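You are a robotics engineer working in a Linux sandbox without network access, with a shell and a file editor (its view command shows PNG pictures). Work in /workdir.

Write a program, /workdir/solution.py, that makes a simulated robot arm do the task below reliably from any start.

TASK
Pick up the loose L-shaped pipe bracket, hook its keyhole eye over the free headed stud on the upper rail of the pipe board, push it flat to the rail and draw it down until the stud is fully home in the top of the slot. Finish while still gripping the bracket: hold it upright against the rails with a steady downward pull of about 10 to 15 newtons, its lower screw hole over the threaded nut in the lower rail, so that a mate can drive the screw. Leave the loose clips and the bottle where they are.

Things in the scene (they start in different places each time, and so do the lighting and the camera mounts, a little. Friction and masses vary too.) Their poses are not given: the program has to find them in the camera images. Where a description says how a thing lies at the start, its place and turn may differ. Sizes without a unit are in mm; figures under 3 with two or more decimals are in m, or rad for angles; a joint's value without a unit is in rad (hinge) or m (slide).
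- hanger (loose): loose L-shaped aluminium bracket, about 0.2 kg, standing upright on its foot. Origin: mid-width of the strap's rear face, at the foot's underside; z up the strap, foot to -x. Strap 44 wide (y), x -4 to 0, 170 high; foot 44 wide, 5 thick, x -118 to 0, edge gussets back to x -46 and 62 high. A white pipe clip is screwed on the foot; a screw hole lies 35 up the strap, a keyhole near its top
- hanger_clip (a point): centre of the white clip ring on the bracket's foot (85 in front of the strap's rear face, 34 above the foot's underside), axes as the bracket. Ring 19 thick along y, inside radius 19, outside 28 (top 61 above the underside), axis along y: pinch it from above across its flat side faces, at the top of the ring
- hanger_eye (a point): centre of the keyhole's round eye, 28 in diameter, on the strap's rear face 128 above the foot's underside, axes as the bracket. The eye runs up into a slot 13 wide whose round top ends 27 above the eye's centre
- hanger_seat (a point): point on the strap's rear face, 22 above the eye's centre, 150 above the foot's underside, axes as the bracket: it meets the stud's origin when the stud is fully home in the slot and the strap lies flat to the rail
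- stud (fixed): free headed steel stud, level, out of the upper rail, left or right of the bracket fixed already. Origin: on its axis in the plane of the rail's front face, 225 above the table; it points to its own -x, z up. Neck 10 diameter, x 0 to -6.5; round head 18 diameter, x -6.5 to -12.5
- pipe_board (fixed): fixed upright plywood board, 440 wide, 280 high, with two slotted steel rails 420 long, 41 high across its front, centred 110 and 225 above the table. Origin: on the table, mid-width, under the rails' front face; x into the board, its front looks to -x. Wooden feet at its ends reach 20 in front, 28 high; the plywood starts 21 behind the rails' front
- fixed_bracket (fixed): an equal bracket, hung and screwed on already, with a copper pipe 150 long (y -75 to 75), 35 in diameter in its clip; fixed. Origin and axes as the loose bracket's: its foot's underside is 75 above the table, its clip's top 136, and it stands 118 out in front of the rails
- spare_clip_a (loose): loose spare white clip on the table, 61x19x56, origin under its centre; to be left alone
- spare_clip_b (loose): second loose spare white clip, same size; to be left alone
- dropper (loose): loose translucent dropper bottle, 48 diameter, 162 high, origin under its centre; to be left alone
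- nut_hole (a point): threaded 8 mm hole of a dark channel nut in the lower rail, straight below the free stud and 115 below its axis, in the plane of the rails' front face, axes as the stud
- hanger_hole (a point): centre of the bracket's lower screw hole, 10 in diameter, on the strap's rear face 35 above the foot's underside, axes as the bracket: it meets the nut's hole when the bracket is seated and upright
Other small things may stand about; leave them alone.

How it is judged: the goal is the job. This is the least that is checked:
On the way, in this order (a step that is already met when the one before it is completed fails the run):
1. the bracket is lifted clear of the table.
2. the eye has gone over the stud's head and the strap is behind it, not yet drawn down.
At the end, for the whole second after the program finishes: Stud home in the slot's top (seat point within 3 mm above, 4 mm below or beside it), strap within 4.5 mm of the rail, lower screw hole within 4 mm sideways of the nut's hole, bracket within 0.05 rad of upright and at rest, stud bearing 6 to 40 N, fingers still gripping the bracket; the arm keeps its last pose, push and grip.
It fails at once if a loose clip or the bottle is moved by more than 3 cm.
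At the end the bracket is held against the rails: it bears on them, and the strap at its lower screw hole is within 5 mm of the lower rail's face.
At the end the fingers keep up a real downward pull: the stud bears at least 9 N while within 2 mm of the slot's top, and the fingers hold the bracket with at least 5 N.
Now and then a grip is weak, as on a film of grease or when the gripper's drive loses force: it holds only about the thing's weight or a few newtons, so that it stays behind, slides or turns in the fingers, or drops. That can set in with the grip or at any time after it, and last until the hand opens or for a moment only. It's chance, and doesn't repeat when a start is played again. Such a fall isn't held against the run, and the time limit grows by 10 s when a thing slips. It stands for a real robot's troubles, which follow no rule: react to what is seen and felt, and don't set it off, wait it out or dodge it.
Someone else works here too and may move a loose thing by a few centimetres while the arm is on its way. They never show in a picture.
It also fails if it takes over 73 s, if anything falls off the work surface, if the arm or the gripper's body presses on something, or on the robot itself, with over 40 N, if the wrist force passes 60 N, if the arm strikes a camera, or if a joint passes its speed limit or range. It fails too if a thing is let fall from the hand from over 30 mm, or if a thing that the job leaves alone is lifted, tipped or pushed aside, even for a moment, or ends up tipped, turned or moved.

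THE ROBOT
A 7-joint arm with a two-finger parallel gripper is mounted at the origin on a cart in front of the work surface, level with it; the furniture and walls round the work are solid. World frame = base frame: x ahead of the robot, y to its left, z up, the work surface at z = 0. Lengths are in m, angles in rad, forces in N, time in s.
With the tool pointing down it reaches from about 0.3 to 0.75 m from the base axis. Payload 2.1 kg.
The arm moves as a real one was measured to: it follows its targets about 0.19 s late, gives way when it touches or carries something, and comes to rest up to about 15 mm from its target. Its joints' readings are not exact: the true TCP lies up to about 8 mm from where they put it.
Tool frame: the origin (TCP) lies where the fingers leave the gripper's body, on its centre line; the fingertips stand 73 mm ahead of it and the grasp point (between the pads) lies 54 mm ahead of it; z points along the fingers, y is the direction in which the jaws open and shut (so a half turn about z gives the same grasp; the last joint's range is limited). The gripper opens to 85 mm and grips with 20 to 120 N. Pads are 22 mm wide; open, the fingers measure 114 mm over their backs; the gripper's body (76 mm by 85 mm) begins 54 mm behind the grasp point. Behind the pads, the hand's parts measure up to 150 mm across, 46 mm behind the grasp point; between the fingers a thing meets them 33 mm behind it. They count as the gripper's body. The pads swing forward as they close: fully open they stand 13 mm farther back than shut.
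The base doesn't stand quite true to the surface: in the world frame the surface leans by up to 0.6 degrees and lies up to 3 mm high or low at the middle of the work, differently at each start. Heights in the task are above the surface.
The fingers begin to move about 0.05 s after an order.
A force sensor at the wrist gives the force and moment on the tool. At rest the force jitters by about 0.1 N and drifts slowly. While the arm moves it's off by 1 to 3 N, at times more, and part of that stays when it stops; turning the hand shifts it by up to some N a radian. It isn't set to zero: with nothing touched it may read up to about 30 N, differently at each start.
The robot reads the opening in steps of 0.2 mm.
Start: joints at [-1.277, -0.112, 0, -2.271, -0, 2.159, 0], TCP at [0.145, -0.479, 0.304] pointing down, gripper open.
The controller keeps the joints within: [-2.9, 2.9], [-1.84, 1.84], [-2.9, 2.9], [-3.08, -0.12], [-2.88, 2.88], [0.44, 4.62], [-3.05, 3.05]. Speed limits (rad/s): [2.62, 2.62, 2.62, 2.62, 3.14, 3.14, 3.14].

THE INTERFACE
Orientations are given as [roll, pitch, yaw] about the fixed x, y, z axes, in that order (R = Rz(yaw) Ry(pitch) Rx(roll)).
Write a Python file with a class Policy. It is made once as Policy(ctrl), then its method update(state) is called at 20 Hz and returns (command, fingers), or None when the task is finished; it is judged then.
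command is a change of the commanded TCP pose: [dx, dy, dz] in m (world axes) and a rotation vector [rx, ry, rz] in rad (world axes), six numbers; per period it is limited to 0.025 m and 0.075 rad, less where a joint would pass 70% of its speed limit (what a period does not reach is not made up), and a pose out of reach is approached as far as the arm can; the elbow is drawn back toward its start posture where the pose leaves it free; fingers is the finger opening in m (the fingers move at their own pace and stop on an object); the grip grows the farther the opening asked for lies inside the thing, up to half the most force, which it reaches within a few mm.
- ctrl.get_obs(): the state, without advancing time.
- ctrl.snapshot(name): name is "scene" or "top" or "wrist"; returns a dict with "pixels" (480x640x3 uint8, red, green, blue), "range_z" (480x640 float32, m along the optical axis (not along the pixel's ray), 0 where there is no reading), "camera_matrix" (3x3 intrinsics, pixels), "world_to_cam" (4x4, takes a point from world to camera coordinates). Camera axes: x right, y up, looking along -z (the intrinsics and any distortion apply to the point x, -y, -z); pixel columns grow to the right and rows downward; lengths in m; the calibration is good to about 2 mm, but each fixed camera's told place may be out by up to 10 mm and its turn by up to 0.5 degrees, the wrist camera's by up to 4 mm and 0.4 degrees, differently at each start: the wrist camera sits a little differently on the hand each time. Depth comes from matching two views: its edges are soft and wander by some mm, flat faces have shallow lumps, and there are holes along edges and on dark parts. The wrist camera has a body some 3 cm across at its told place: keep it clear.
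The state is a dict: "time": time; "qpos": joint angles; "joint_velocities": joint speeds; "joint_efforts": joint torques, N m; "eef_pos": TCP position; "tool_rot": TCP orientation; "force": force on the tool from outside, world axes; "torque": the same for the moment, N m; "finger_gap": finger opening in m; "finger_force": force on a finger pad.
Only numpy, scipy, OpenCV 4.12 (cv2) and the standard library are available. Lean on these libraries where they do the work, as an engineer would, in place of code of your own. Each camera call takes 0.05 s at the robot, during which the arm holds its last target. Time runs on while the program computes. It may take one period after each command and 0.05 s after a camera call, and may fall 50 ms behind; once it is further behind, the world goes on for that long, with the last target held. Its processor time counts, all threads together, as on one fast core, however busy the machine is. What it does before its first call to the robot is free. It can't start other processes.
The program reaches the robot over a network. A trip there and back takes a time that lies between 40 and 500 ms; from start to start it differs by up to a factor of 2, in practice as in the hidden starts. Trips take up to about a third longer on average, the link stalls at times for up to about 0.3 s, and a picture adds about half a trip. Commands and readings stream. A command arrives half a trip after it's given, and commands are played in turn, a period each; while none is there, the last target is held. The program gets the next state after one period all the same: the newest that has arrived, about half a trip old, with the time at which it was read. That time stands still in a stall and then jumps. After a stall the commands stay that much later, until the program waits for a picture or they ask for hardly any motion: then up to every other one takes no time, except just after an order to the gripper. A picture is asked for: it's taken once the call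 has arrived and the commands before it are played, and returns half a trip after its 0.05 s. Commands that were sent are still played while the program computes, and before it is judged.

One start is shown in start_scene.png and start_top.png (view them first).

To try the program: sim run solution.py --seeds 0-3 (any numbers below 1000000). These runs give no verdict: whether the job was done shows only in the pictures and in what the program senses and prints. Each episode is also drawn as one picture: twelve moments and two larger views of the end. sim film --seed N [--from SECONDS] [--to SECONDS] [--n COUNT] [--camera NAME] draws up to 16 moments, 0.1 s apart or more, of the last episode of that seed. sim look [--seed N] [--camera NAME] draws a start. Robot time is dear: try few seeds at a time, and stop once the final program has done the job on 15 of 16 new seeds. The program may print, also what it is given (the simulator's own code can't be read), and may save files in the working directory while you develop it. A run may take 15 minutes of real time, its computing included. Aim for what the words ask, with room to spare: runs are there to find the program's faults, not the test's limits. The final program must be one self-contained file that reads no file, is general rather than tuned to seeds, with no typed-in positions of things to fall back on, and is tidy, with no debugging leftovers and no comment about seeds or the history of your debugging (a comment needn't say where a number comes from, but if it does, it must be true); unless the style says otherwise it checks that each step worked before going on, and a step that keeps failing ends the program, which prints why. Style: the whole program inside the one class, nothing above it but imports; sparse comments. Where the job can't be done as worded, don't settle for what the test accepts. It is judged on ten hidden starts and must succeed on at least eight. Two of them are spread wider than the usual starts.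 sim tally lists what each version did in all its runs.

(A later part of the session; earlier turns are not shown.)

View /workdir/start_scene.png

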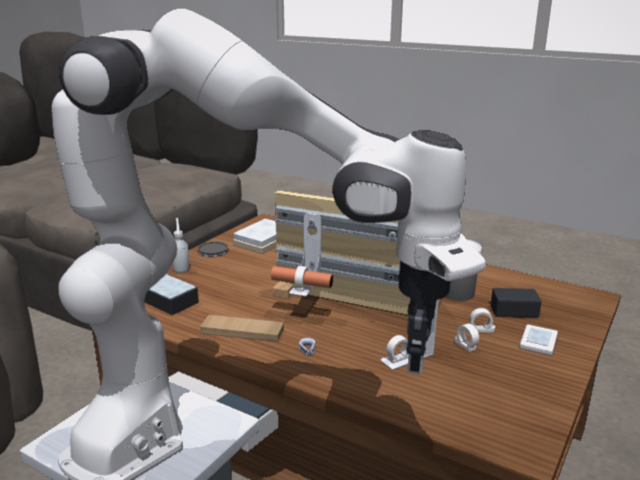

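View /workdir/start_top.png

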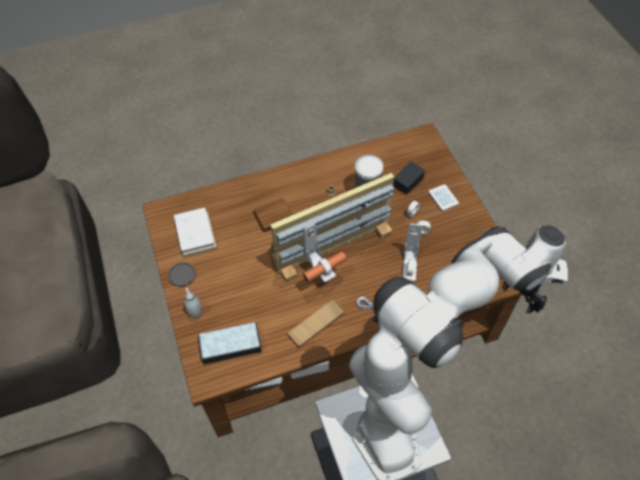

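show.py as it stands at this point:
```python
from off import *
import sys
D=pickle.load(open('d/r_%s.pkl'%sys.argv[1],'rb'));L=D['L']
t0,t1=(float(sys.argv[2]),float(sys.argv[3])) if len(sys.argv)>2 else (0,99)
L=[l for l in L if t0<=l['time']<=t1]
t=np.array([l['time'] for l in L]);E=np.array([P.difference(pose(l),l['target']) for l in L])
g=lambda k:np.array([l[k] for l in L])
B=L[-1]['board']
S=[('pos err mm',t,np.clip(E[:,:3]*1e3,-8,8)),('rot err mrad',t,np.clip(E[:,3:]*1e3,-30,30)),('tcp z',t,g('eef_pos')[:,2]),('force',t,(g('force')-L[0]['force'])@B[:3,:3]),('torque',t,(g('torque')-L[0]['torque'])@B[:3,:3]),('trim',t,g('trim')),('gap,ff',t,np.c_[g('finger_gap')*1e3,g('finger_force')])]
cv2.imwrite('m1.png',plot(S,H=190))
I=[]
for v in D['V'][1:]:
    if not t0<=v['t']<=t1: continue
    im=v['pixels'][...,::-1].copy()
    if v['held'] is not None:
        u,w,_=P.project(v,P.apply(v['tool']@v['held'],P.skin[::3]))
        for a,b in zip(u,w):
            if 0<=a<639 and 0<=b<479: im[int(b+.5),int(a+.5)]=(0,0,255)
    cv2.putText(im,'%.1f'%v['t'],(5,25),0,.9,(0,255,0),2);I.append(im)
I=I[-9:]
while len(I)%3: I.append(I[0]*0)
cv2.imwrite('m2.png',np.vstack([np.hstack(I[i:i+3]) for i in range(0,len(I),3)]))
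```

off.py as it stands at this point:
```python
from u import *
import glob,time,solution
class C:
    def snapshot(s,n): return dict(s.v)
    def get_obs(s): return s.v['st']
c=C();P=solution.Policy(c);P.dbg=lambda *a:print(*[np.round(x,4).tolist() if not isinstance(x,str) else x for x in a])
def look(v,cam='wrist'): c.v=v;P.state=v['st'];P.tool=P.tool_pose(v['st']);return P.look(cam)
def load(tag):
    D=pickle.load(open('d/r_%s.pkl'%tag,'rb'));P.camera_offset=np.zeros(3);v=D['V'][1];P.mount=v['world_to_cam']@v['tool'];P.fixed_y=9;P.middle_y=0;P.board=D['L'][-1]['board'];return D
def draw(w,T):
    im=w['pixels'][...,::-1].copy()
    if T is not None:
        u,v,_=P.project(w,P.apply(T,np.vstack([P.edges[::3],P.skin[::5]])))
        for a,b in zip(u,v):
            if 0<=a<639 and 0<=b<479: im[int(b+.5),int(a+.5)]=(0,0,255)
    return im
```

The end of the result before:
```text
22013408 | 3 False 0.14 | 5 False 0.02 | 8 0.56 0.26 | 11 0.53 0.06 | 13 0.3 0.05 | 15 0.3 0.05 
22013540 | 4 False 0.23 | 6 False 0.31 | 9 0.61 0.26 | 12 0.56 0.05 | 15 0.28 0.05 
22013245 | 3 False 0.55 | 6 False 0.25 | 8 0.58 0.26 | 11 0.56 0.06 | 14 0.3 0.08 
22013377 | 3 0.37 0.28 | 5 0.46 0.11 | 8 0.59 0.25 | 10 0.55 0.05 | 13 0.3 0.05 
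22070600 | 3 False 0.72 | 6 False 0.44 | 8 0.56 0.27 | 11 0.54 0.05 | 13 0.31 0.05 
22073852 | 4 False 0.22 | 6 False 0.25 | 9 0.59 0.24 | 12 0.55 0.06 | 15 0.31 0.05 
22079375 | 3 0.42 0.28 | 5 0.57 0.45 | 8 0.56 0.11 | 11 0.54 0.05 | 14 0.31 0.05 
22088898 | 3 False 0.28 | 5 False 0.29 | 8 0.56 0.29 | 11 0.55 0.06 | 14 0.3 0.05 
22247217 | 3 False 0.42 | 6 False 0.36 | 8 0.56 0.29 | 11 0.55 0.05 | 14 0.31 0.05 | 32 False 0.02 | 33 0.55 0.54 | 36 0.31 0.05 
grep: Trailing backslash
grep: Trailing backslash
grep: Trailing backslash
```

```bash
cd /workdir; ls -t d | head -4; ls -t pics | head -4; cat > go.sh <<'E'
(cat solution.py tail.py; echo "INJ=${2:-None}") > dev.py; sim run dev.py --seeds $1 > last.txt; cat last.txt >> all.txt; grep -v -e ' nut 0' -e before -e drawn last.txt | cut -c1-190
E
sh go.sh 20 "('carry',3.5,99,'grease',0.01895)";  sh go.sh 21 "('hook',1.5,99,'drive',0.0192)"; sh go.sh 22 "('down',2.2,99,'grease',0.01893)"
```

```text
r_22657114.pkl
r_22637260.pkl
r_22618925.pkl
r_22315492.pkl
part_0_14.png
film_16_13.png
film_15_14.png
film_14_17.png
seed 20: ran (13.06 s, 0.12 s of it while the program computed)
  peaks (forces smoothed over 0.04 s; joint_speed as a share of its limit): {'wrist_N': 2.12, 'joint_speed': 0.34}; upsets: ['hanger was moved 26 mm at 10.2 s']
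  printed:
    5.9 board [0.6136, 0.0367, 0.0073] -0.2005 -0.0852
    8.4 found [0.505, -0.3662, 0.0121] 0.097 [0.5996, 0.0019] [0.59, 0.59, 0.59]
    Traceback (most recent call last):
      File "/workdir/dev.py", line 843, in update
        try: r=super().update(st)
               ~~~~~~~~~~~~~~^^^^
      File "/workdir/dev.py", line 76, in update
        next(self.script)
        ~~~~^^^^^^^^^^^^^
      File "/workdir/dev.py", line 580, in job
        yield from self.take(bracket)
      File "/workdir/dev.py", line 657, in take
        self.dbg('take', hover, error)
        ~~~~~~~~^^^^^^^^^^^^^^^^^^^^^^
      File "/workdir/dev.py", line 837, in dbg
        def dbg(s,*a): print('%.1f'%s.state['time'],*[np.round(x,4).tolist() if not isinstance(x,str) else x for x in a])
                                                      ~~~~~~~~^^^^^
    numpy._core._exceptions._UFuncOutputCastingError: Cannot cast ufunc 'multiply' output from dtype('float64') to dtype('bool') with casting rule 'same_kind'
    
    log 22681914
1 run
seed 21: ran (13.73 s, 0.41 s of it while the program computed)
  peaks (forces smoothed over 0.04 s; joint_speed as a share of its limit): {'wrist_N': 1.28, 'joint_speed': 0.36}
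  printed:
    6.1 board [0.6092, 0.1962, 0.0068] -0.2035 -0.1018
    8.9 found [0.5113, -0.2761, 0.0104] -0.4237 [0.5851, 0.0063] [-1.55, -1.54, 0.57, 0.57, 0.57]
    Traceback (most recent call last):
      File "/workdir/dev.py", line 843, in update
        try: r=super().update(st)
               ~~~~~~~~~~~~~~^^^^
      File "/workdir/dev.py", line 76, in update
        next(self.script)
        ~~~~^^^^^^^^^^^^^
      File "/workdir/dev.py", line 580, in job
        yield from self.take(bracket)
      File "/workdir/dev.py", line 657, in take
        self.dbg('take', hover, error)
        ~~~~~~~~^^^^^^^^^^^^^^^^^^^^^^
      File "/workdir/dev.py", line 837, in dbg
        def dbg(s,*a): print('%.1f'%s.state['time'],*[np.round(x,4).tolist() if not isinstance(x,str) else x for x in a])
                                                      ~~~~~~~~^^^^^
    numpy._core._exceptions._UFuncOutputCastingError: Cannot cast ufunc 'multiply' output from dtype('float64') to dtype('bool') with casting rule 'same_kind'
    
    log 22702006
1 run
seed 22: ran (12.67 s, 0.09 s of it while the program computed)
  peaks (forces smoothed over 0.04 s; joint_speed as a share of its limit): {'wrist_N': 1.66, 'joint_speed': 0.35}
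  printed:
    5.9 board [0.6146, -0.0045, 0.0019] -0.2115 -0.1032
    8.5 found [0.5169, -0.347, 0.0058] -0.2476 [0.6401, 0.0053] [0.62, 0.62, 0.62]
    Traceback (most recent call last):
      File "/workdir/dev.py", line 843, in update
        try: r=super().update(st)
               ~~~~~~~~~~~~~~^^^^
      File "/workdir/dev.py", line 76, in update
        next(self.script)
        ~~~~^^^^^^^^^^^^^
      File "/workdir/dev.py", line 580, in job
        yield from self.take(bracket)
      File "/workdir/dev.py", line 657, in take
        self.dbg('take', hover, error)
        ~~~~~~~~^^^^^^^^^^^^^^^^^^^^^^
      File "/workdir/dev.py", line 837, in dbg
        def dbg(s,*a): print('%.1f'%s.state['time'],*[np.round(x,4).tolist() if not isinstance(x,str) else x for x in a])
                                                      ~~~~~~~~^^^^^
    numpy._core._exceptions._UFuncOutputCastingError: Cannot cast ufunc 'multiply' output from dtype('float64') to dtype('bool') with casting rule 'same_kind'
    
    log 22724444
1 run
```

```bash
cd /workdir; sed -i 's/np.round(x,4).tolist()/np.round(np.asarray(x,float),4).tolist()/' tail.py off.py; wc -l solution.py
sh go.sh 20 "('carry',3.5,99,'grease',0.01895)"; grep -q Traceback last.txt || { sh go.sh 21 "('hook',1.5,99,'drive',0.0192)"; sh go.sh 22 "('down',2.2,99,'grease',0.01893)"; }
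```

```text
829 solution.py
seed 20: ran (44.73 s, 1.68 s of it while the program computed)
  peaks (forces smoothed over 0.04 s; joint_speed as a share of its limit): {'wrist_N': 22.54, 'joint_speed': 0.53}; upsets: ['hanger was moved 26 mm at 10.3 s']
  printed:
    5.9 board [0.6136, 0.0367, 0.0073] -0.2005 -0.0852
    8.4 found [0.505, -0.3662, 0.0121] 0.097 [0.5996, 0.0019] [0.59, 0.59, 0.59]
    11.3 take 1.0 [-0.022, 0.0175, -0.1011, 0.002, -0.0004, -0.0116]
    12.8 take 1.0 [-0.0004, -0.0012, -0.1011, 0.0035, 0.0015, -0.0041]
    15.5 take 0.0 [-0.0002, 0.003, -0.0014, 0.008, -0.0002, 0.002]
    18.3 track [0.0, -0.0001, 0.0002, -0.0037, -0.0015, 0.0026] [0.1664, 0.0] board [-0.1675, -0.3672, -0.0053, -0.0084, 0.0123, -0.0131]
    INJECT at 21.8 ('carry', 3.5, 99, 'grease', 0.01895)
    18.3 carry [0.022, 0.022, 0.028, 0.0413, 0.0443, 0.0444, 0.0444, 0.0444] -0.16 -0.166 -0.3655
    19.8 track [-0.0003, -0.0001, 0.0007, 0.0005, -0.0067, 0.0029] [0.1703, 0.0] board [-0.1656, -0.3674, 0.0185, -0.0072, 0.014, -0.0077]
    21.5 check 26.0 [0.0012, 0.0226]
    21.5 track [-0.0004, -0.0, 0.001, -0.0024, -0.0103, 0.0033] [0.1611, 0.0] board [-0.1629, -0.3251, 0.0256, 0.0032, 0.0119, 0.0031]
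    22.1 check 5.0 [0.0, 0.085]
    22.1 track [-0.0458, -0.0, 0.0409, -0.0039, -0.5904, -0.0045] [0.2369, 0.0005] board [-0.2076, -0.271, -0.004, -0.0036, 0.5892, 0.0081]
     22.1 s: taking it anew: the bracket has moved in the fingers
    23.4 track [-0.084, -0.0015, 0.0492, 0.0251, -0.9634, 0.0083] [0.2393, 0.0] board [-0.2412, -0.2868, -0.0038, 0.0125, 0.9539, -0.0046]
    23.4 stud [-0.0467, 0.2911, 0.3255] 0.0
    23.4 set down 0.9535 -0.0042 [-0.0829, 0.0003, 0.0564] [0.0, 0.0, 0.0]
    30.4 found [0.3702, -0.2856, 0.0052] -3.1299 [0.2711, 0.0719] [-0.97, -0.97, -0.66, 0.03]
    33.1 found [0.3698, -0.2886, 0.0071] -3.12 [0.2238, 0.3251] [-1.58, -1.57, -1.25, -0.75, -0.75]
    35.8 found [0.4531, 0.373, 0.0123] -3.1308 [0.0738, 0.1891] [-0.55, -0.52, -0.34, 0.01, 0.03]
    38.6 found [0.4986, 0.3922, -0.0181] 0.6167 [0.0979, 0.1891] [-0.62, -0.62, -0.62, -0.62, -0.61]
    42.6 found [0.367, -0.289, 0.0046] -3.1352 [0.2774, 0.1891] [-1.68, -1.67, -0.26, -0.26, -0.26]
     42.6 s: giving up: the bracket is not to be seen standing on the table
    log 22753548
1 run
seed 21: ran (57.98 s, 0.82 s of it while the program computed)
  peaks (forces smoothed over 0.04 s; joint_speed as a share of its limit): {'wrist_N': 20.43, 'joint_speed': 0.36}
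  printed:
    6.1 board [0.6092, 0.1962, 0.0068] -0.2035 -0.1018
    8.9 found [0.5113, -0.2761, 0.0104] -0.4237 [0.5851, 0.0063] [-1.55, -1.54, 0.57, 0.57, 0.57]
    12.3 take 1.0 [0.0025, 0.0005, -0.1047, 0.0022, 0.0049, 0.0028]
    14.6 take 0.0 [0.0008, 0.0015, -0.0023, 0.0075, -0.0, 0.0009]
    17.2 track [0.0011, 0.0003, 0.0019, -0.0035, -0.0026, 0.001] [0.163, 0.0] board [-0.0647, -0.4748, -0.0024, -0.0129, 0.0102, -0.3423]
    17.2 carry [0.022, 0.022, 0.022, 0.0317, 0.0425, 0.0442, 0.0442, 0.0492, 0.0624, 0.0636] -0.16 -0.0618 -0.473
    18.6 track [-0.0018, 0.0001, 0.0077, -0.0018, -0.055, -0.0002] [0.164, 0.0] board [-0.0657, -0.4737, 0.016, -0.0025, 0.0576, -0.3409]
    20.2 check 26.0 [0.0007, 0.0309]
    20.2 track [-0.0018, 0.0002, 0.0078, -0.0008, -0.0565, 0.0012] [0.1635, 0.0] board [-0.1559, -0.4756, 0.0155, 0.0046, 0.0589, -0.0269]
    21.8 check 26.0 [0.0008, 0.0163]
    21.8 track [-0.0019, -0.0001, 0.0078, -0.002, -0.0561, -0.003] [0.1635, 0.0] board [-0.1666, -0.2633, 0.0392, -0.002, 0.0515, 0.0148]
    22.4 check 6.0 [0.0274, 0.1187]
    22.4 track [-0.002, -0.0002, 0.0081, 0.0007, -0.0598, -0.0035] [0.1669, 0.0] board [-0.1734, -0.1845, 0.0411, -0.0025, 0.0462, 0.0051]
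    23.9 check 26.0 [0.0006, 0.033]
    23.9 track [-0.0017, 0.0003, 0.0078, -0.0055, -0.0561, 0.0003] [0.163, 0.0] board [-0.1473, -0.0019, 0.0585, -0.0025, 0.0466, 0.0055]
    24.5 check 5.0 [0.001, 0.0844]
    24.5 track [-0.0018, 0.0003, 0.0078, -0.0035, -0.0546, 0.0004] [0.1616, 0.0] board [-0.1159, -0.0012, 0.0597, 0.0009, 0.0474, 0.0044]
    25.1 check 5.0 [0.0006, 0.1014]
    25.1 track [-0.0018, 0.0, 0.0078, -0.0025, -0.0551, -0.0027] [0.1606, 0.0] board [-0.0899, -0.0016, 0.0593, 0.003, 0.0488, 0.0029]
    26.0 track [-0.0019, 0.0, 0.0079, -0.0076, -0.0571, -0.0027] [0.1674, 0.0] board [-0.0717, -0.0022, 0.058, -0.0043, 0.0505, 0.0054]
    INJECT at 27.5 ('hook', 1.5, 99, 'drive', 0.0192)
     27.8 s: taking it anew: the grip has gone weak
    27.9 track [-0.0162, -0.0011, -0.0157, 0.0986, 0.7912, -0.0818] [0.0198, 0.604] board [-0.0414, -0.0004, 0.1261, 0.1011, -0.8573, 0.0839]
    27.9 stud [0.0267, 0.0009, 0.1214] 0.0
    27.9 set down -0.0063 0.1002 [-0.0863, -0.0002, 0.0541] [0.0, 0.0, 0.0]
    35.3 take 1.0 [0.0002, 0.0022, -0.1012, -0.0005, 0.0029, 0.0036]
    37.6 take 0.0 [-0.0013, 0.0025, -0.0019, 0.0007, 0.0035, -0.0012]
    40.3 track [0.0008, -0.0005, 0.0014, -0.0024, -0.0041, -0.0083] [0.1592, 0.0] board [-0.0585, -0.0086, -0.0002, -0.0005, 0.0047, 0.0536]
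    40.3 carry [0.022] -0.07 -0.0569 -0.0077
    41.7 track [0.0006, -0.0008, 0.0019, -0.0009, -0.0088, -0.0113] [0.1577, 0.0] board [-0.0582, -0.0089, 0.0237, 0.0017, 0.0062, 0.0545]
    43.2 track [0.0005, -0.0007, 0.0021, -0.0015, -0.011, -0.0102] [0.1582, 0.0] board [-0.0713, -0.0019, 0.0229, 0.0014, 0.0077, 0.0028]
    45.1 track [0.0007, -0.0008, 0.0015, 0.003, -0.0058, -0.0107] [0.1582, 0.0] board [-0.0278, 0.0004, 0.1009, 0.0051, -0.0093, 0.0026]
    48.9 track [0.0013, -0.0007, 0.0006, 0.007, 0.0057, -0.0097] [0.1616, 0.0] board [0.0001, -0.0012, 0.0996, 0.0, -0.0048, 0.0025]
    48.9 pressed [0.0006, -0.0004, 0.2264] [4.283, 0.3645, -0.392]
    55.9 track [0.0023, -0.0001, -0.0008, -0.0084, 0.0207, -0.0061] [0.1592, 0.0] board [-0.0006, -0.0022, 0.0739, -0.0191, -0.0115, -0.0003]
    55.9 down [-0.0012, 0.0015, -0.0024] [-0.0, -0.0006, -0.0023] [3.7813, 0.401, -15.0325] [2.4505, 0.0, -14.2073]
     56.5 s: done: the screw hole is 0.6 mm beside the nut, pull 13.0 N
    log 22814920
1 run
seed 22: ran (51.98 s, 0.17 s of it while the program computed)
  peaks (forces smoothed over 0.04 s; joint_speed as a share of its limit): {'wrist_N': 18.58, 'joint_speed': 0.35}
  printed:
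    5.9 board [0.6146, -0.0045, 0.0019] -0.2115 -0.1032
    8.5 found [0.5169, -0.347, 0.0058] -0.2476 [0.6401, 0.0053] [0.62, 0.62, 0.62]
    10.9 take 1.0 [0.0001, 0.0005, -0.0995, 0.0002, -0.0019, -0.009]
    13.1 take 0.0 [0.0, 0.002, -0.0014, 0.0071, -0.0029, -0.014]
    15.7 track [-0.0005, 0.0002, 0.0012, -0.0082, -0.0006, 0.0032] [0.1698, 0.0] board [-0.1492, -0.3191, -0.0056, -0.0104, 0.0106, -0.398]
    15.7 carry [0.022, 0.022, 0.022, 0.0319, 0.0424, 0.0442, 0.0442, 0.0442] -0.16 -0.1477 -0.3182
    17.1 track [-0.001, 0.0002, 0.0022, -0.0088, -0.013, 0.0029] [0.1712, 0.0] board [-0.1492, -0.3172, 0.0159, -0.0085, 0.0228, -0.3952]
    18.6 check 26.0 [0.0005, 0.0494]
    18.6 track [-0.001, 0.0001, 0.002, -0.0051, -0.0109, 0.0022] [0.165, 0.0] board [-0.1599, -0.3184, 0.0212, -0.001, 0.0103, 0.0007]
    20.2 check 26.0 [0.0039, 0.0131]
    20.2 track [-0.001, 0.0002, 0.0019, -0.0074, -0.01, 0.001] [0.1688, 0.0] board [-0.1601, -0.0305, 0.0419, -0.0023, 0.0182, 0.0221]
    21.1 check 11.0 [0.0011, 0.095]
    21.1 track [-0.0011, 0.0002, 0.002, -0.0068, -0.0115, 0.0029] [0.1693, 0.0] board [-0.1446, 0.0024, 0.0476, -0.0072, 0.0016, 0.0098]
    21.6 check 5.0 [0.0009, 0.133]
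    21.6 track [-0.001, 0.0002, 0.002, -0.0048, -0.0104, 0.0028] [0.1717, 0.0] board [-0.1068, 0.0033, 0.0442, 0.0003, 0.0055, 0.0117]
    22.2 check 5.0 [0.0017, 0.1042]
    22.2 track [-0.0011, 0.0003, 0.0021, -0.0101, -0.012, 0.0026] [0.1703, 0.0] board [-0.0808, 0.0008, 0.0438, -0.003, 0.0085, 0.0118]
    22.7 track [-0.001, 0.0003, 0.0021, -0.0084, -0.0118, 0.0024] [0.1693, 0.0] board [-0.0697, -0.0006, 0.0431, -0.0002, 0.0089, 0.0119]
    25.0 track [-0.0011, 0.0002, 0.0022, -0.0107, -0.0132, 0.0016] [0.1688, 0.0] board [-0.0294, -0.0006, 0.0956, -0.0071, 0.0066, 0.0112]
    29.0 track [-0.0004, 0.0003, 0.001, 0.0023, 0.0017, 0.0028] [0.1655, 0.0] board [0.0009, -0.0005, 0.0982, 0.0087, -0.0035, 0.0083]
    29.0 pressed [0.0003, -0.0018, 0.2261] [4.4959, -0.1228, -0.1923]
    INJECT at 31.2 ('down', 2.2, 99, 'grease', 0.01893)
     31.9 s: taking it anew: the fingers slide down the clip
    32.8 track [-0.0043, 0.0006, -0.011, -0.0051, -0.0189, 0.0034] [0.1626, 0.0] board [-0.0034, 0.0012, 0.0799, -0.0055, 0.0252, 0.007]
    32.8 stud [-0.0002, -0.002, 0.1451] 1.0
    34.8 track [-0.0061, 0.0, -0.0095, 0.0011, 0.0195, 0.0055] [0.2856, 0.0] board [0.001, 0.0016, 0.0744, 0.0005, -0.0148, 0.0064]
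    36.1 track [0.0002, 0.0006, 0.0011, 0.0046, 0.0001, 0.0112] [0.2894, 0.0] board [0.0007, 0.0016, 0.0744, 0.001, -0.0137, 0.006]
    36.1 take 0.0 [0.0002, -0.0001, -0.0011, 0.0047, 0.0005, -0.0112]
    37.6 track [-0.0003, 0.0008, 0.0008, -0.0066, -0.0019, 0.0078] [0.165, 0.0] board [0.0008, 0.0009, 0.0743, -0.01, -0.0118, 0.0087]
     38.8 s: taking it anew: the fingers slide down the clip
    39.7 track [-0.016, 0.0008, -0.0052, -0.005, -0.0543, 0.0092] [0.1987, 0.0] board [-0.0072, 0.0006, 0.0747, -0.0034, 0.0453, 0.0104]
    39.7 stud [0.0004, -0.0012, 0.1505] 1.0
    40.8 track [-0.0086, -0.0022, -0.0049, 0.011, 0.0045, 0.0131] [0.2991, 0.0] board [0.0008, 0.0036, 0.0744, 0.0131, -0.0137, 0.0064]
    42.0 track [0.0004, 0.0007, 0.0009, 0.006, 0.0006, 0.0084] [0.2885, 0.0] board [0.0008, 0.0038, 0.0744, 0.0149, -0.0127, 0.0094]
    42.0 take 0.0 [0.0004, -0.0006, -0.0009, 0.0061, 0.0004, -0.0083]
    43.5 track [0.0005, 0.0009, 0.0006, -0.0053, 0.0013, 0.0131] [0.1553, 0.0] board [0.0009, 0.0033, 0.0744, 0.0038, -0.0132, 0.0038]
    50.0 track [0.0012, 0.001, -0.0005, -0.0099, 0.0128, 0.0142] [0.1587, 0.0] board [0.0007, 0.0027, 0.0738, -0.0011, -0.0116, 0.0057]
    50.0 down [-0.0012, 0.0027, -0.0013] [0.0003, 0.0028, -0.0013] [6.1, -1.8429, -14.8616] [1.0, 0.0, -12.5761]
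     50.5 s: done: the screw hole is 2.8 mm beside the nut, pull 12.9 N
    log 22874413
1 run
```

```bash
cd /workdir; python3 show.py 22753548 19 34; cp m1.png m3.png; cp m2.png m4.png; python3 show.py 22874413 25 51; sim film --seed 20 --from 21.6 --to 29.1 --n 16; python3 - <<'E'
from off import *
D=load('22814920')
for l in D['L']:
    if 17<l['time']<18.8 : print('%.2f'%l['time'],l['finger_force'],l['finger_gap'],l['eef_pos'][2].round(4),l['force'].round(1),l['torque'].round(2))
E
```

View /workdir/m3.png

View /workdir/m4.png

View /workdir/m1.png

```text
picture: /workdir/pics/part_1_20.png
17.02 58.445329408859834 0.017739 0.1138 [-6.2  5.9 -1.7] [-0.1  -0.05  0.07]
17.07 58.54748146683442 0.017739 0.1137 [-6.1  5.8 -1. ] [-0.06 -0.04  0.06]
17.11 58.52837028242557 0.017739 0.1137 [-5.9  5.8 -1.1] [-0.09 -0.09  0.08]
17.18 58.58113022732141 0.017739 0.1137 [-5.6  5.7 -0.7] [-0.12 -0.15  0.08]
17.56 13.520191724819597 0.018615 0.1137 [-5.6  5.5 -1.6] [-0.09 -0.13  0.08]
17.63 13.518515444593504 0.018615 0.1137 [-5.8  5.7 -1.5] [-0.1  -0.14  0.08]
17.68 13.520621977513656 0.018615 0.1137 [-5.7  5.6 -1.5] [-0.1  -0.13  0.07]
17.73 13.518396996951196 0.018615 0.1137 [-5.6  5.7 -1.3] [-0.1  -0.13  0.08]
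17.77 13.51711367169628 0.018615 0.1137 [-5.6  5.6 -1.4] [-0.1  -0.13  0.08]
17.82 13.516032206243835 0.018615 0.1137 [-5.6  5.6 -1.6] [-0.11 -0.13  0.08]
17.88 13.50824547582306 0.018615 0.1139 [-5.9  5.6 -1.8] [-0.1  -0.13  0.08]
17.93 13.46845185093116 0.018615 0.1145 [-5.9  5.4 -2. ] [-0.09 -0.12  0.08]
17.98 13.399067118298262 0.018615 0.1154 [-5.3  5.2 -1.7] [-0.1  -0.14  0.07]
18.02 13.247797859658021 0.018615 0.117 [-5.3  5.3 -1.9] [-0.13 -0.17  0.07]
18.06 13.123990883905208 0.018615 0.1183 [-5.3  5.5 -1.5] [-0.13 -0.16  0.08]
18.12 58.66983744503614 0.017739 0.1214 [-5.9  5.2 -2.5] [-0.04 -0.02  0.07]
18.18 58.67048814987356 0.017739 0.1244 [-5.9  6.3 -3.2] [-0.04 -0.01  0.08]
18.22 58.671522625932084 0.017739 0.1262 [-6.1  5.8 -2.8] [-0.04  0.    0.07]
18.27 58.6707129595834 0.017739 0.1291 [-6.2  5.6 -2.5] [-0.05 -0.01  0.08]
18.30 58.67203301319478 0.017739 0.1309 [-6.3  5.7 -2.7] [-0.06 -0.02  0.08]
18.37 58.672447848616684 0.017739 0.134 [-6.1  5.3 -2.4] [-0.07 -0.01  0.08]
18.40 58.67276030963694 0.017739 0.1352 [-6.2  5.6 -2. ] [-0.06 -0.02  0.08]
18.46 58.67288050751995 0.017739 0.1367 [-5.8  5.5 -2.4] [-0.06 -0.02  0.07]
18.51 58.67297146778583 0.017739 0.1374 [-5.9  5.5 -2.2] [-0.06 -0.03  0.08]
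18.56 58.67280601308266 0.017739 0.1376 [-5.6  5.3 -2.6] [-0.06 -0.03  0.08]
18.62 58.67224191135392 0.017739 0.1375 [-6.   5.5 -2.6] [-0.05 -0.01  0.07]
```

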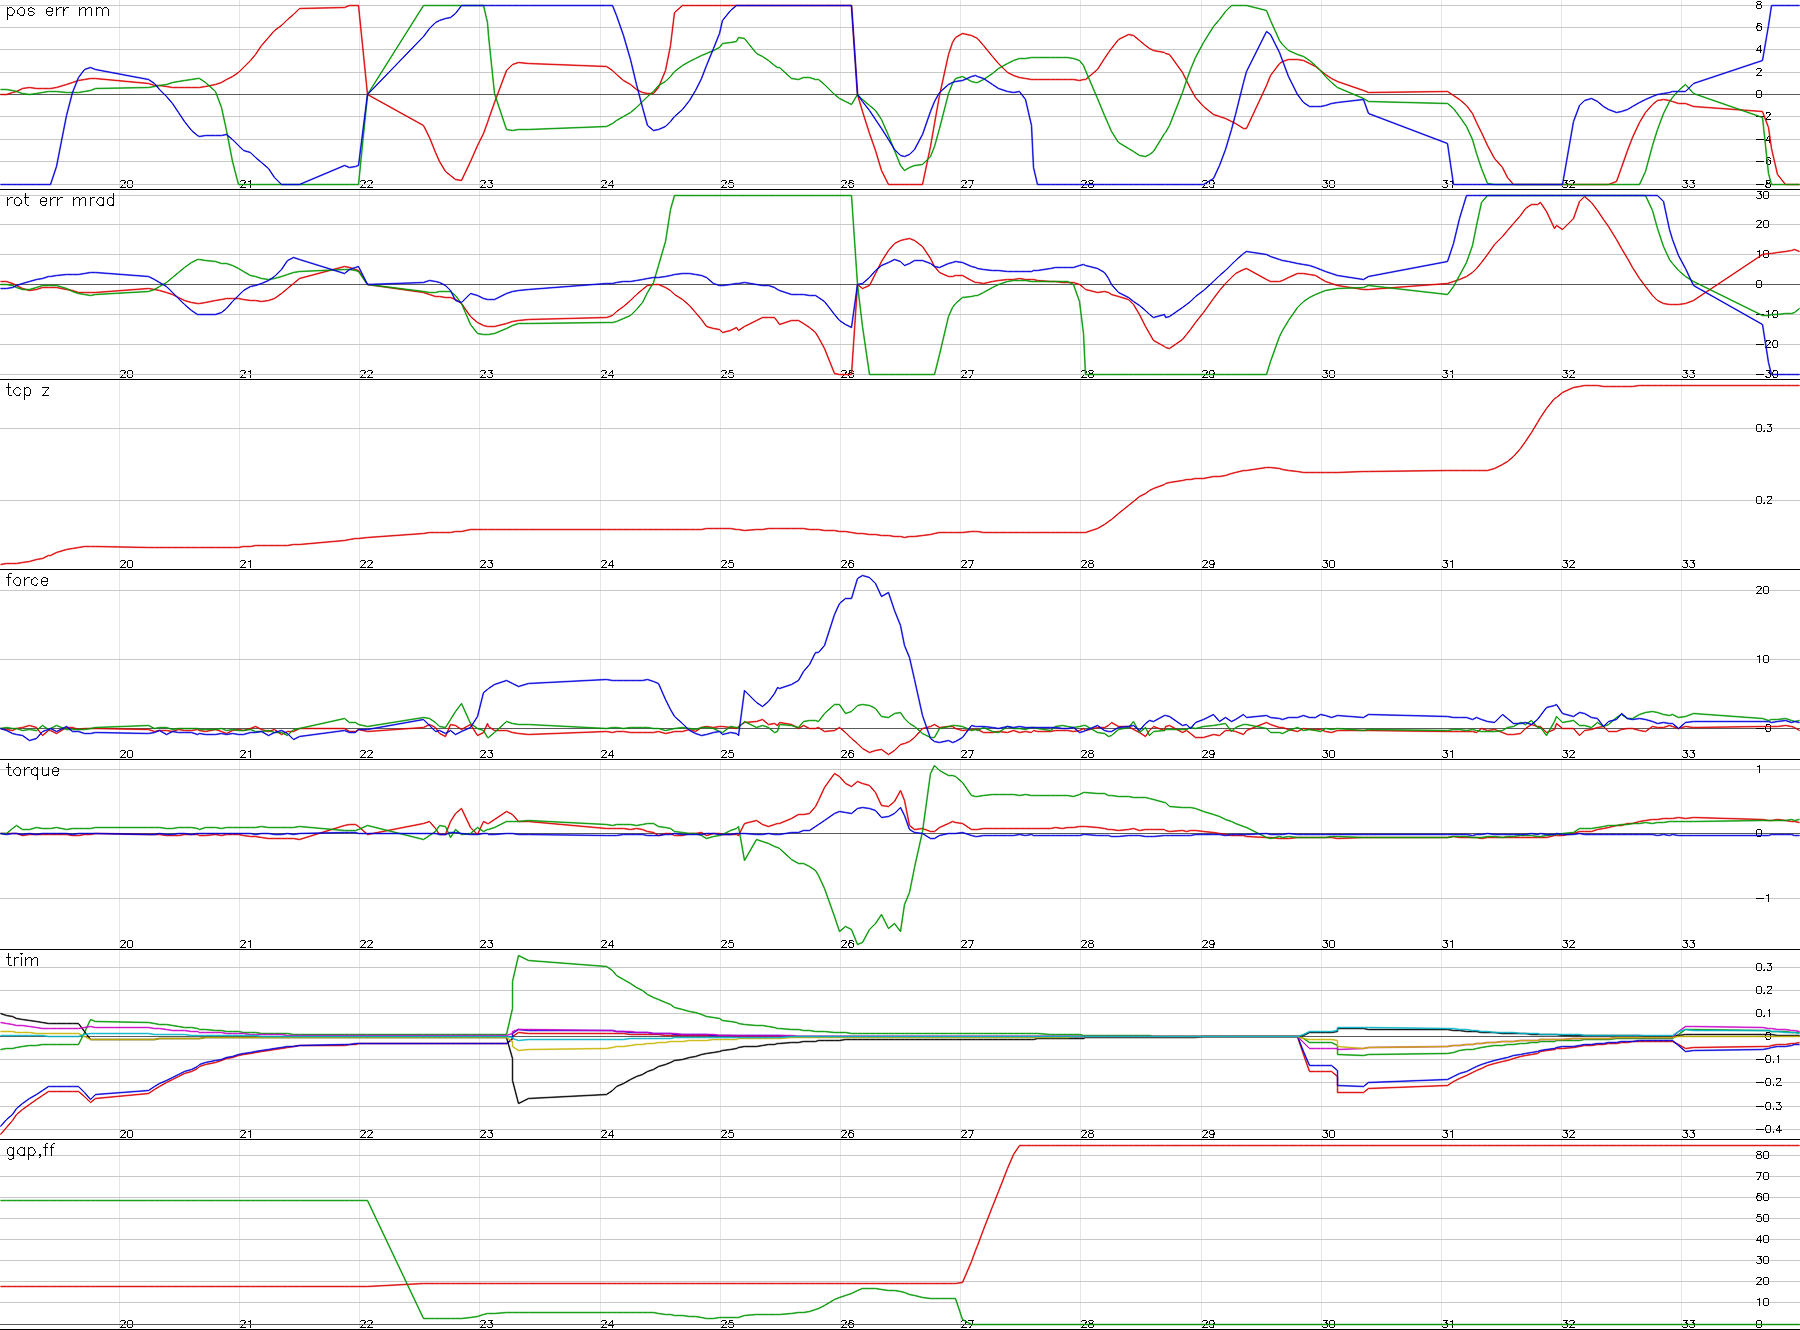

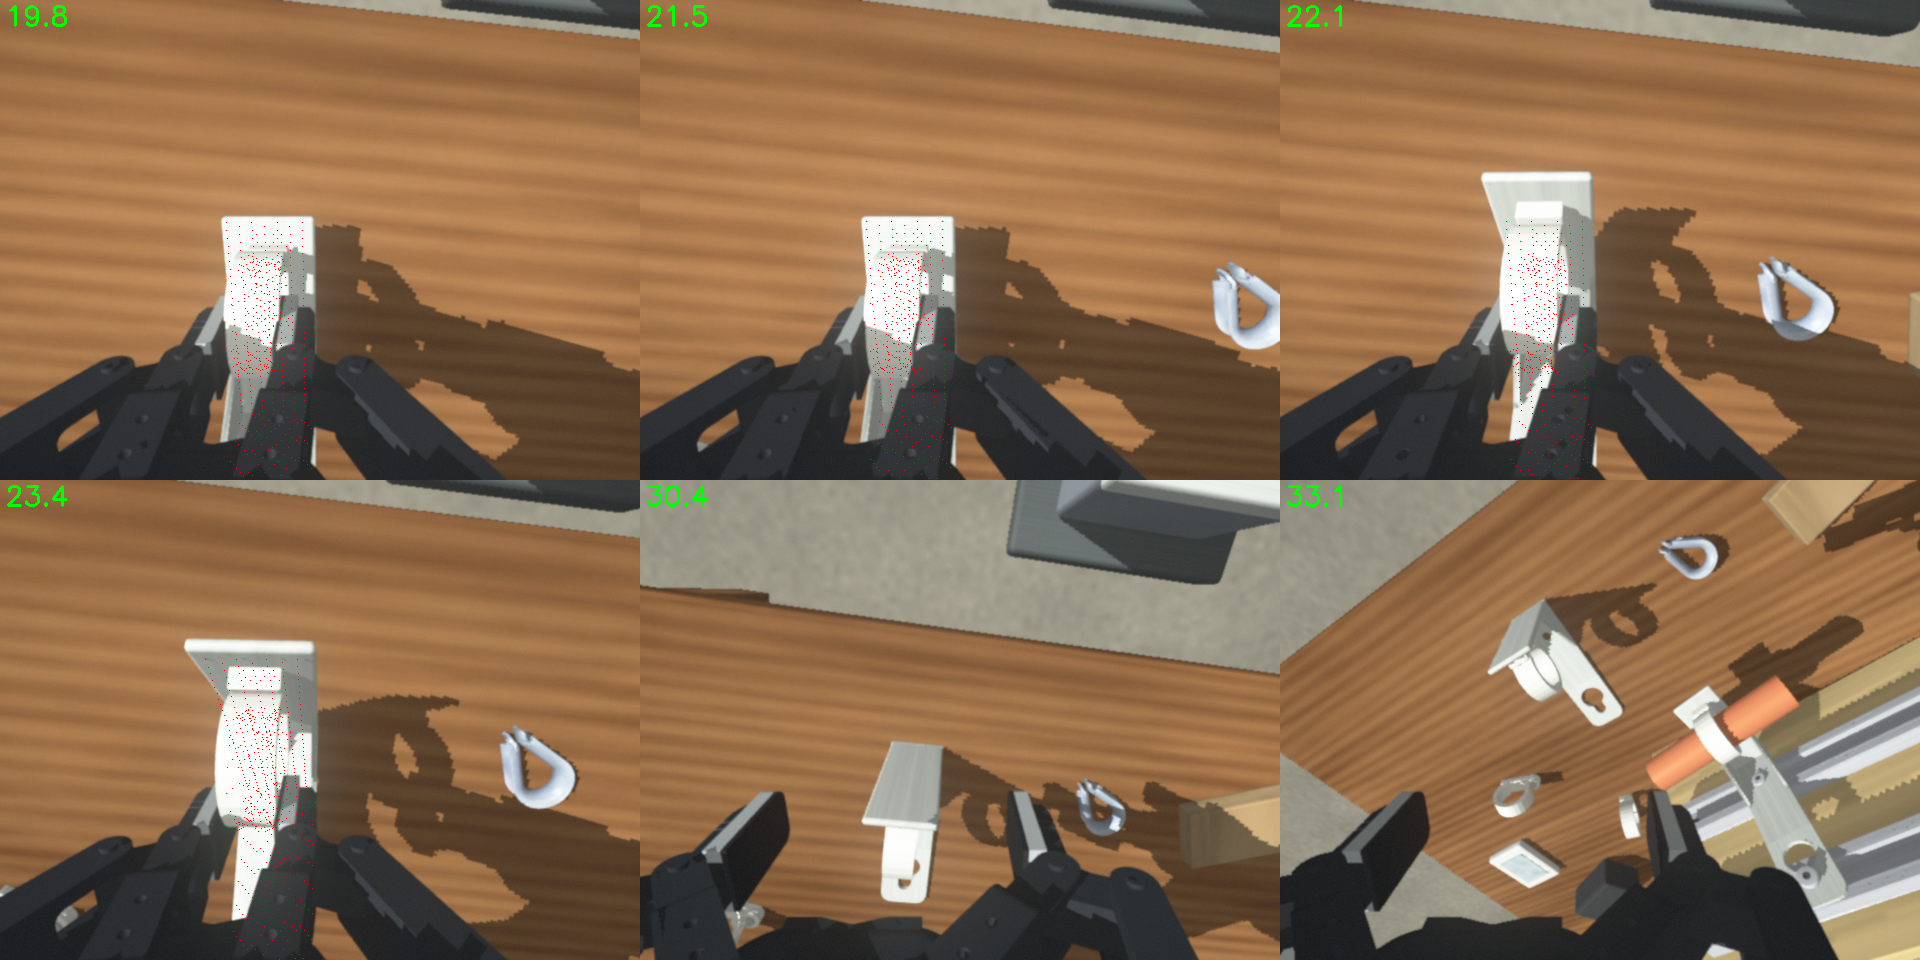

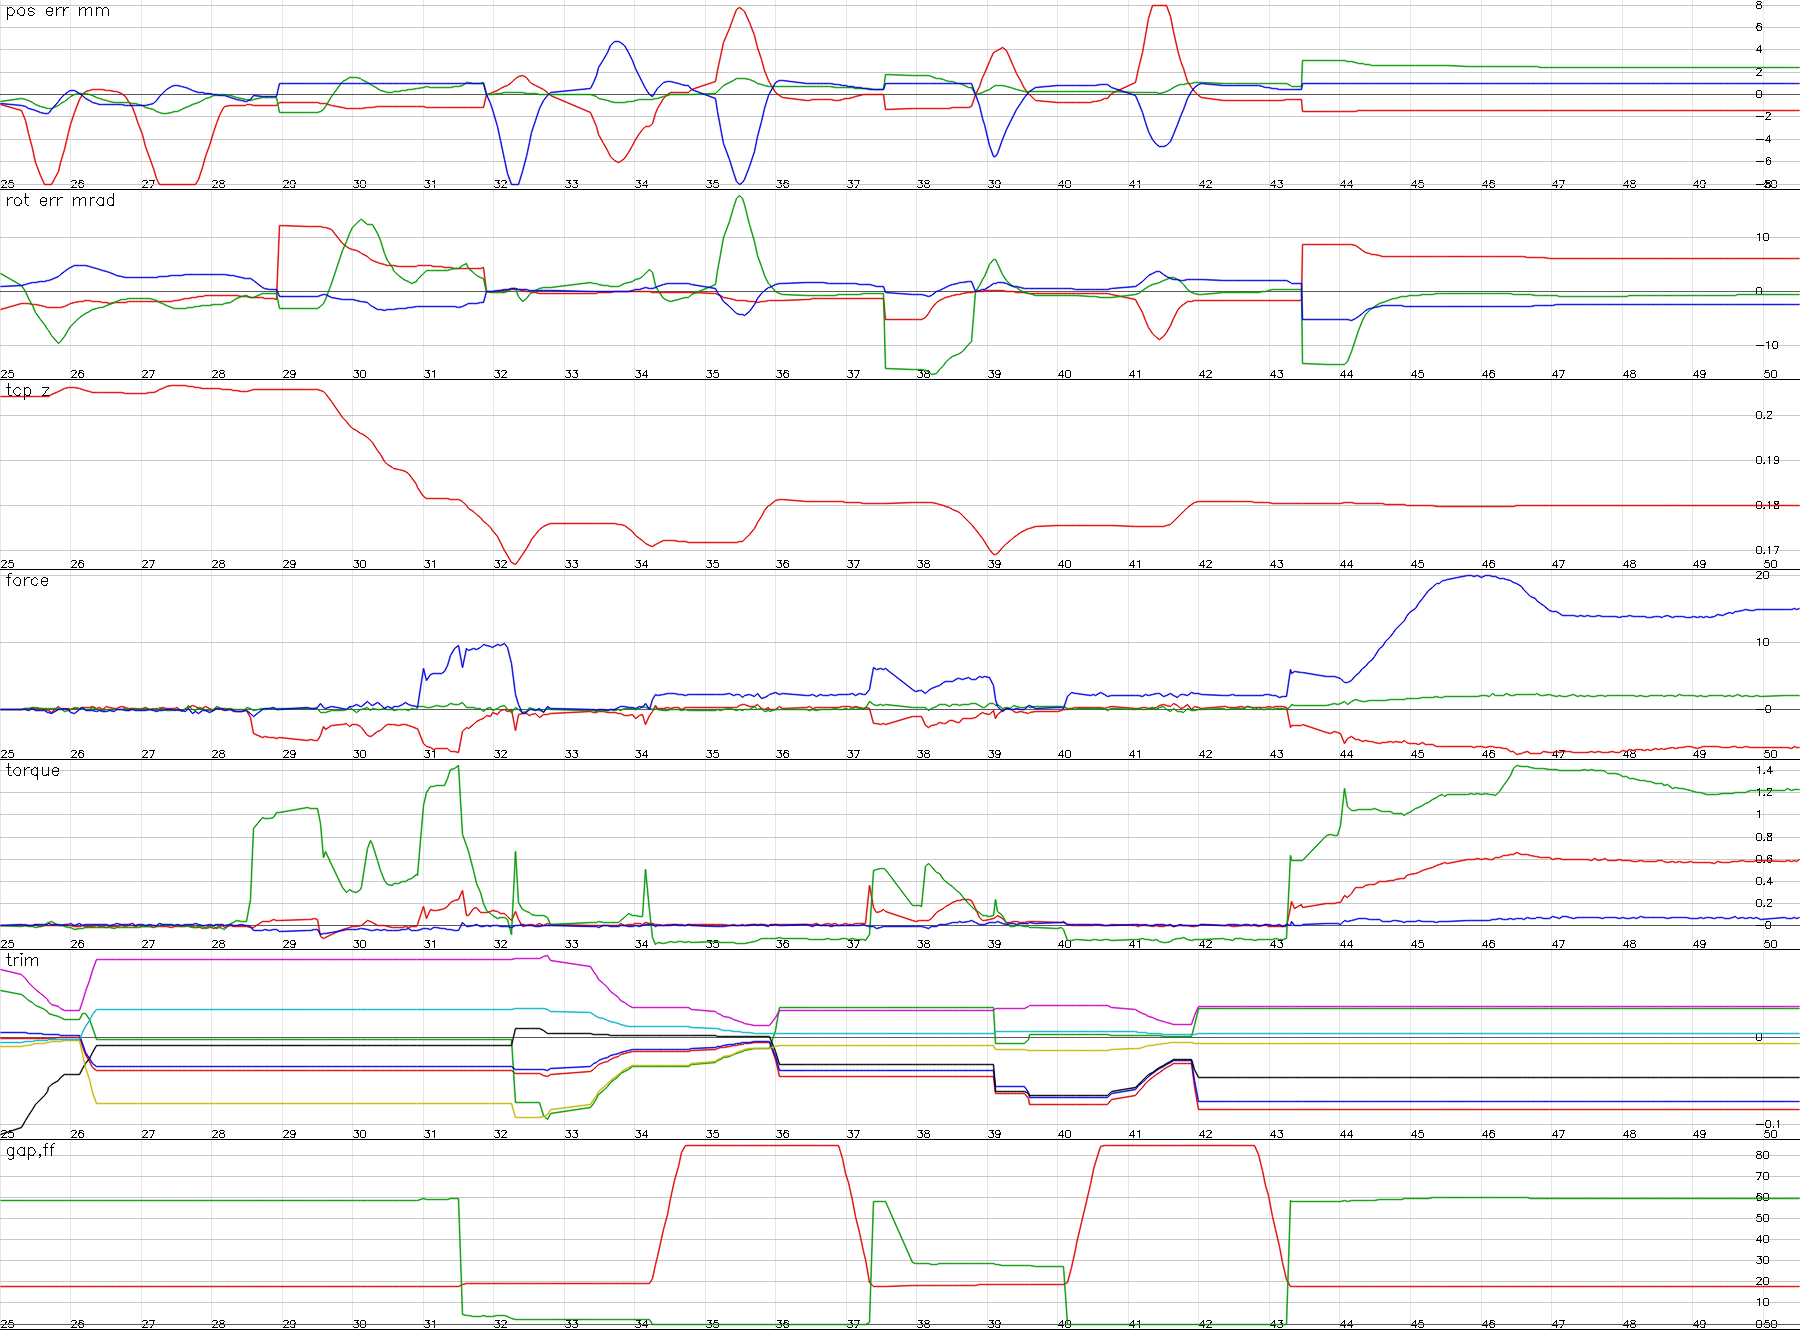

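View /workdir/pics/part_1_20.png

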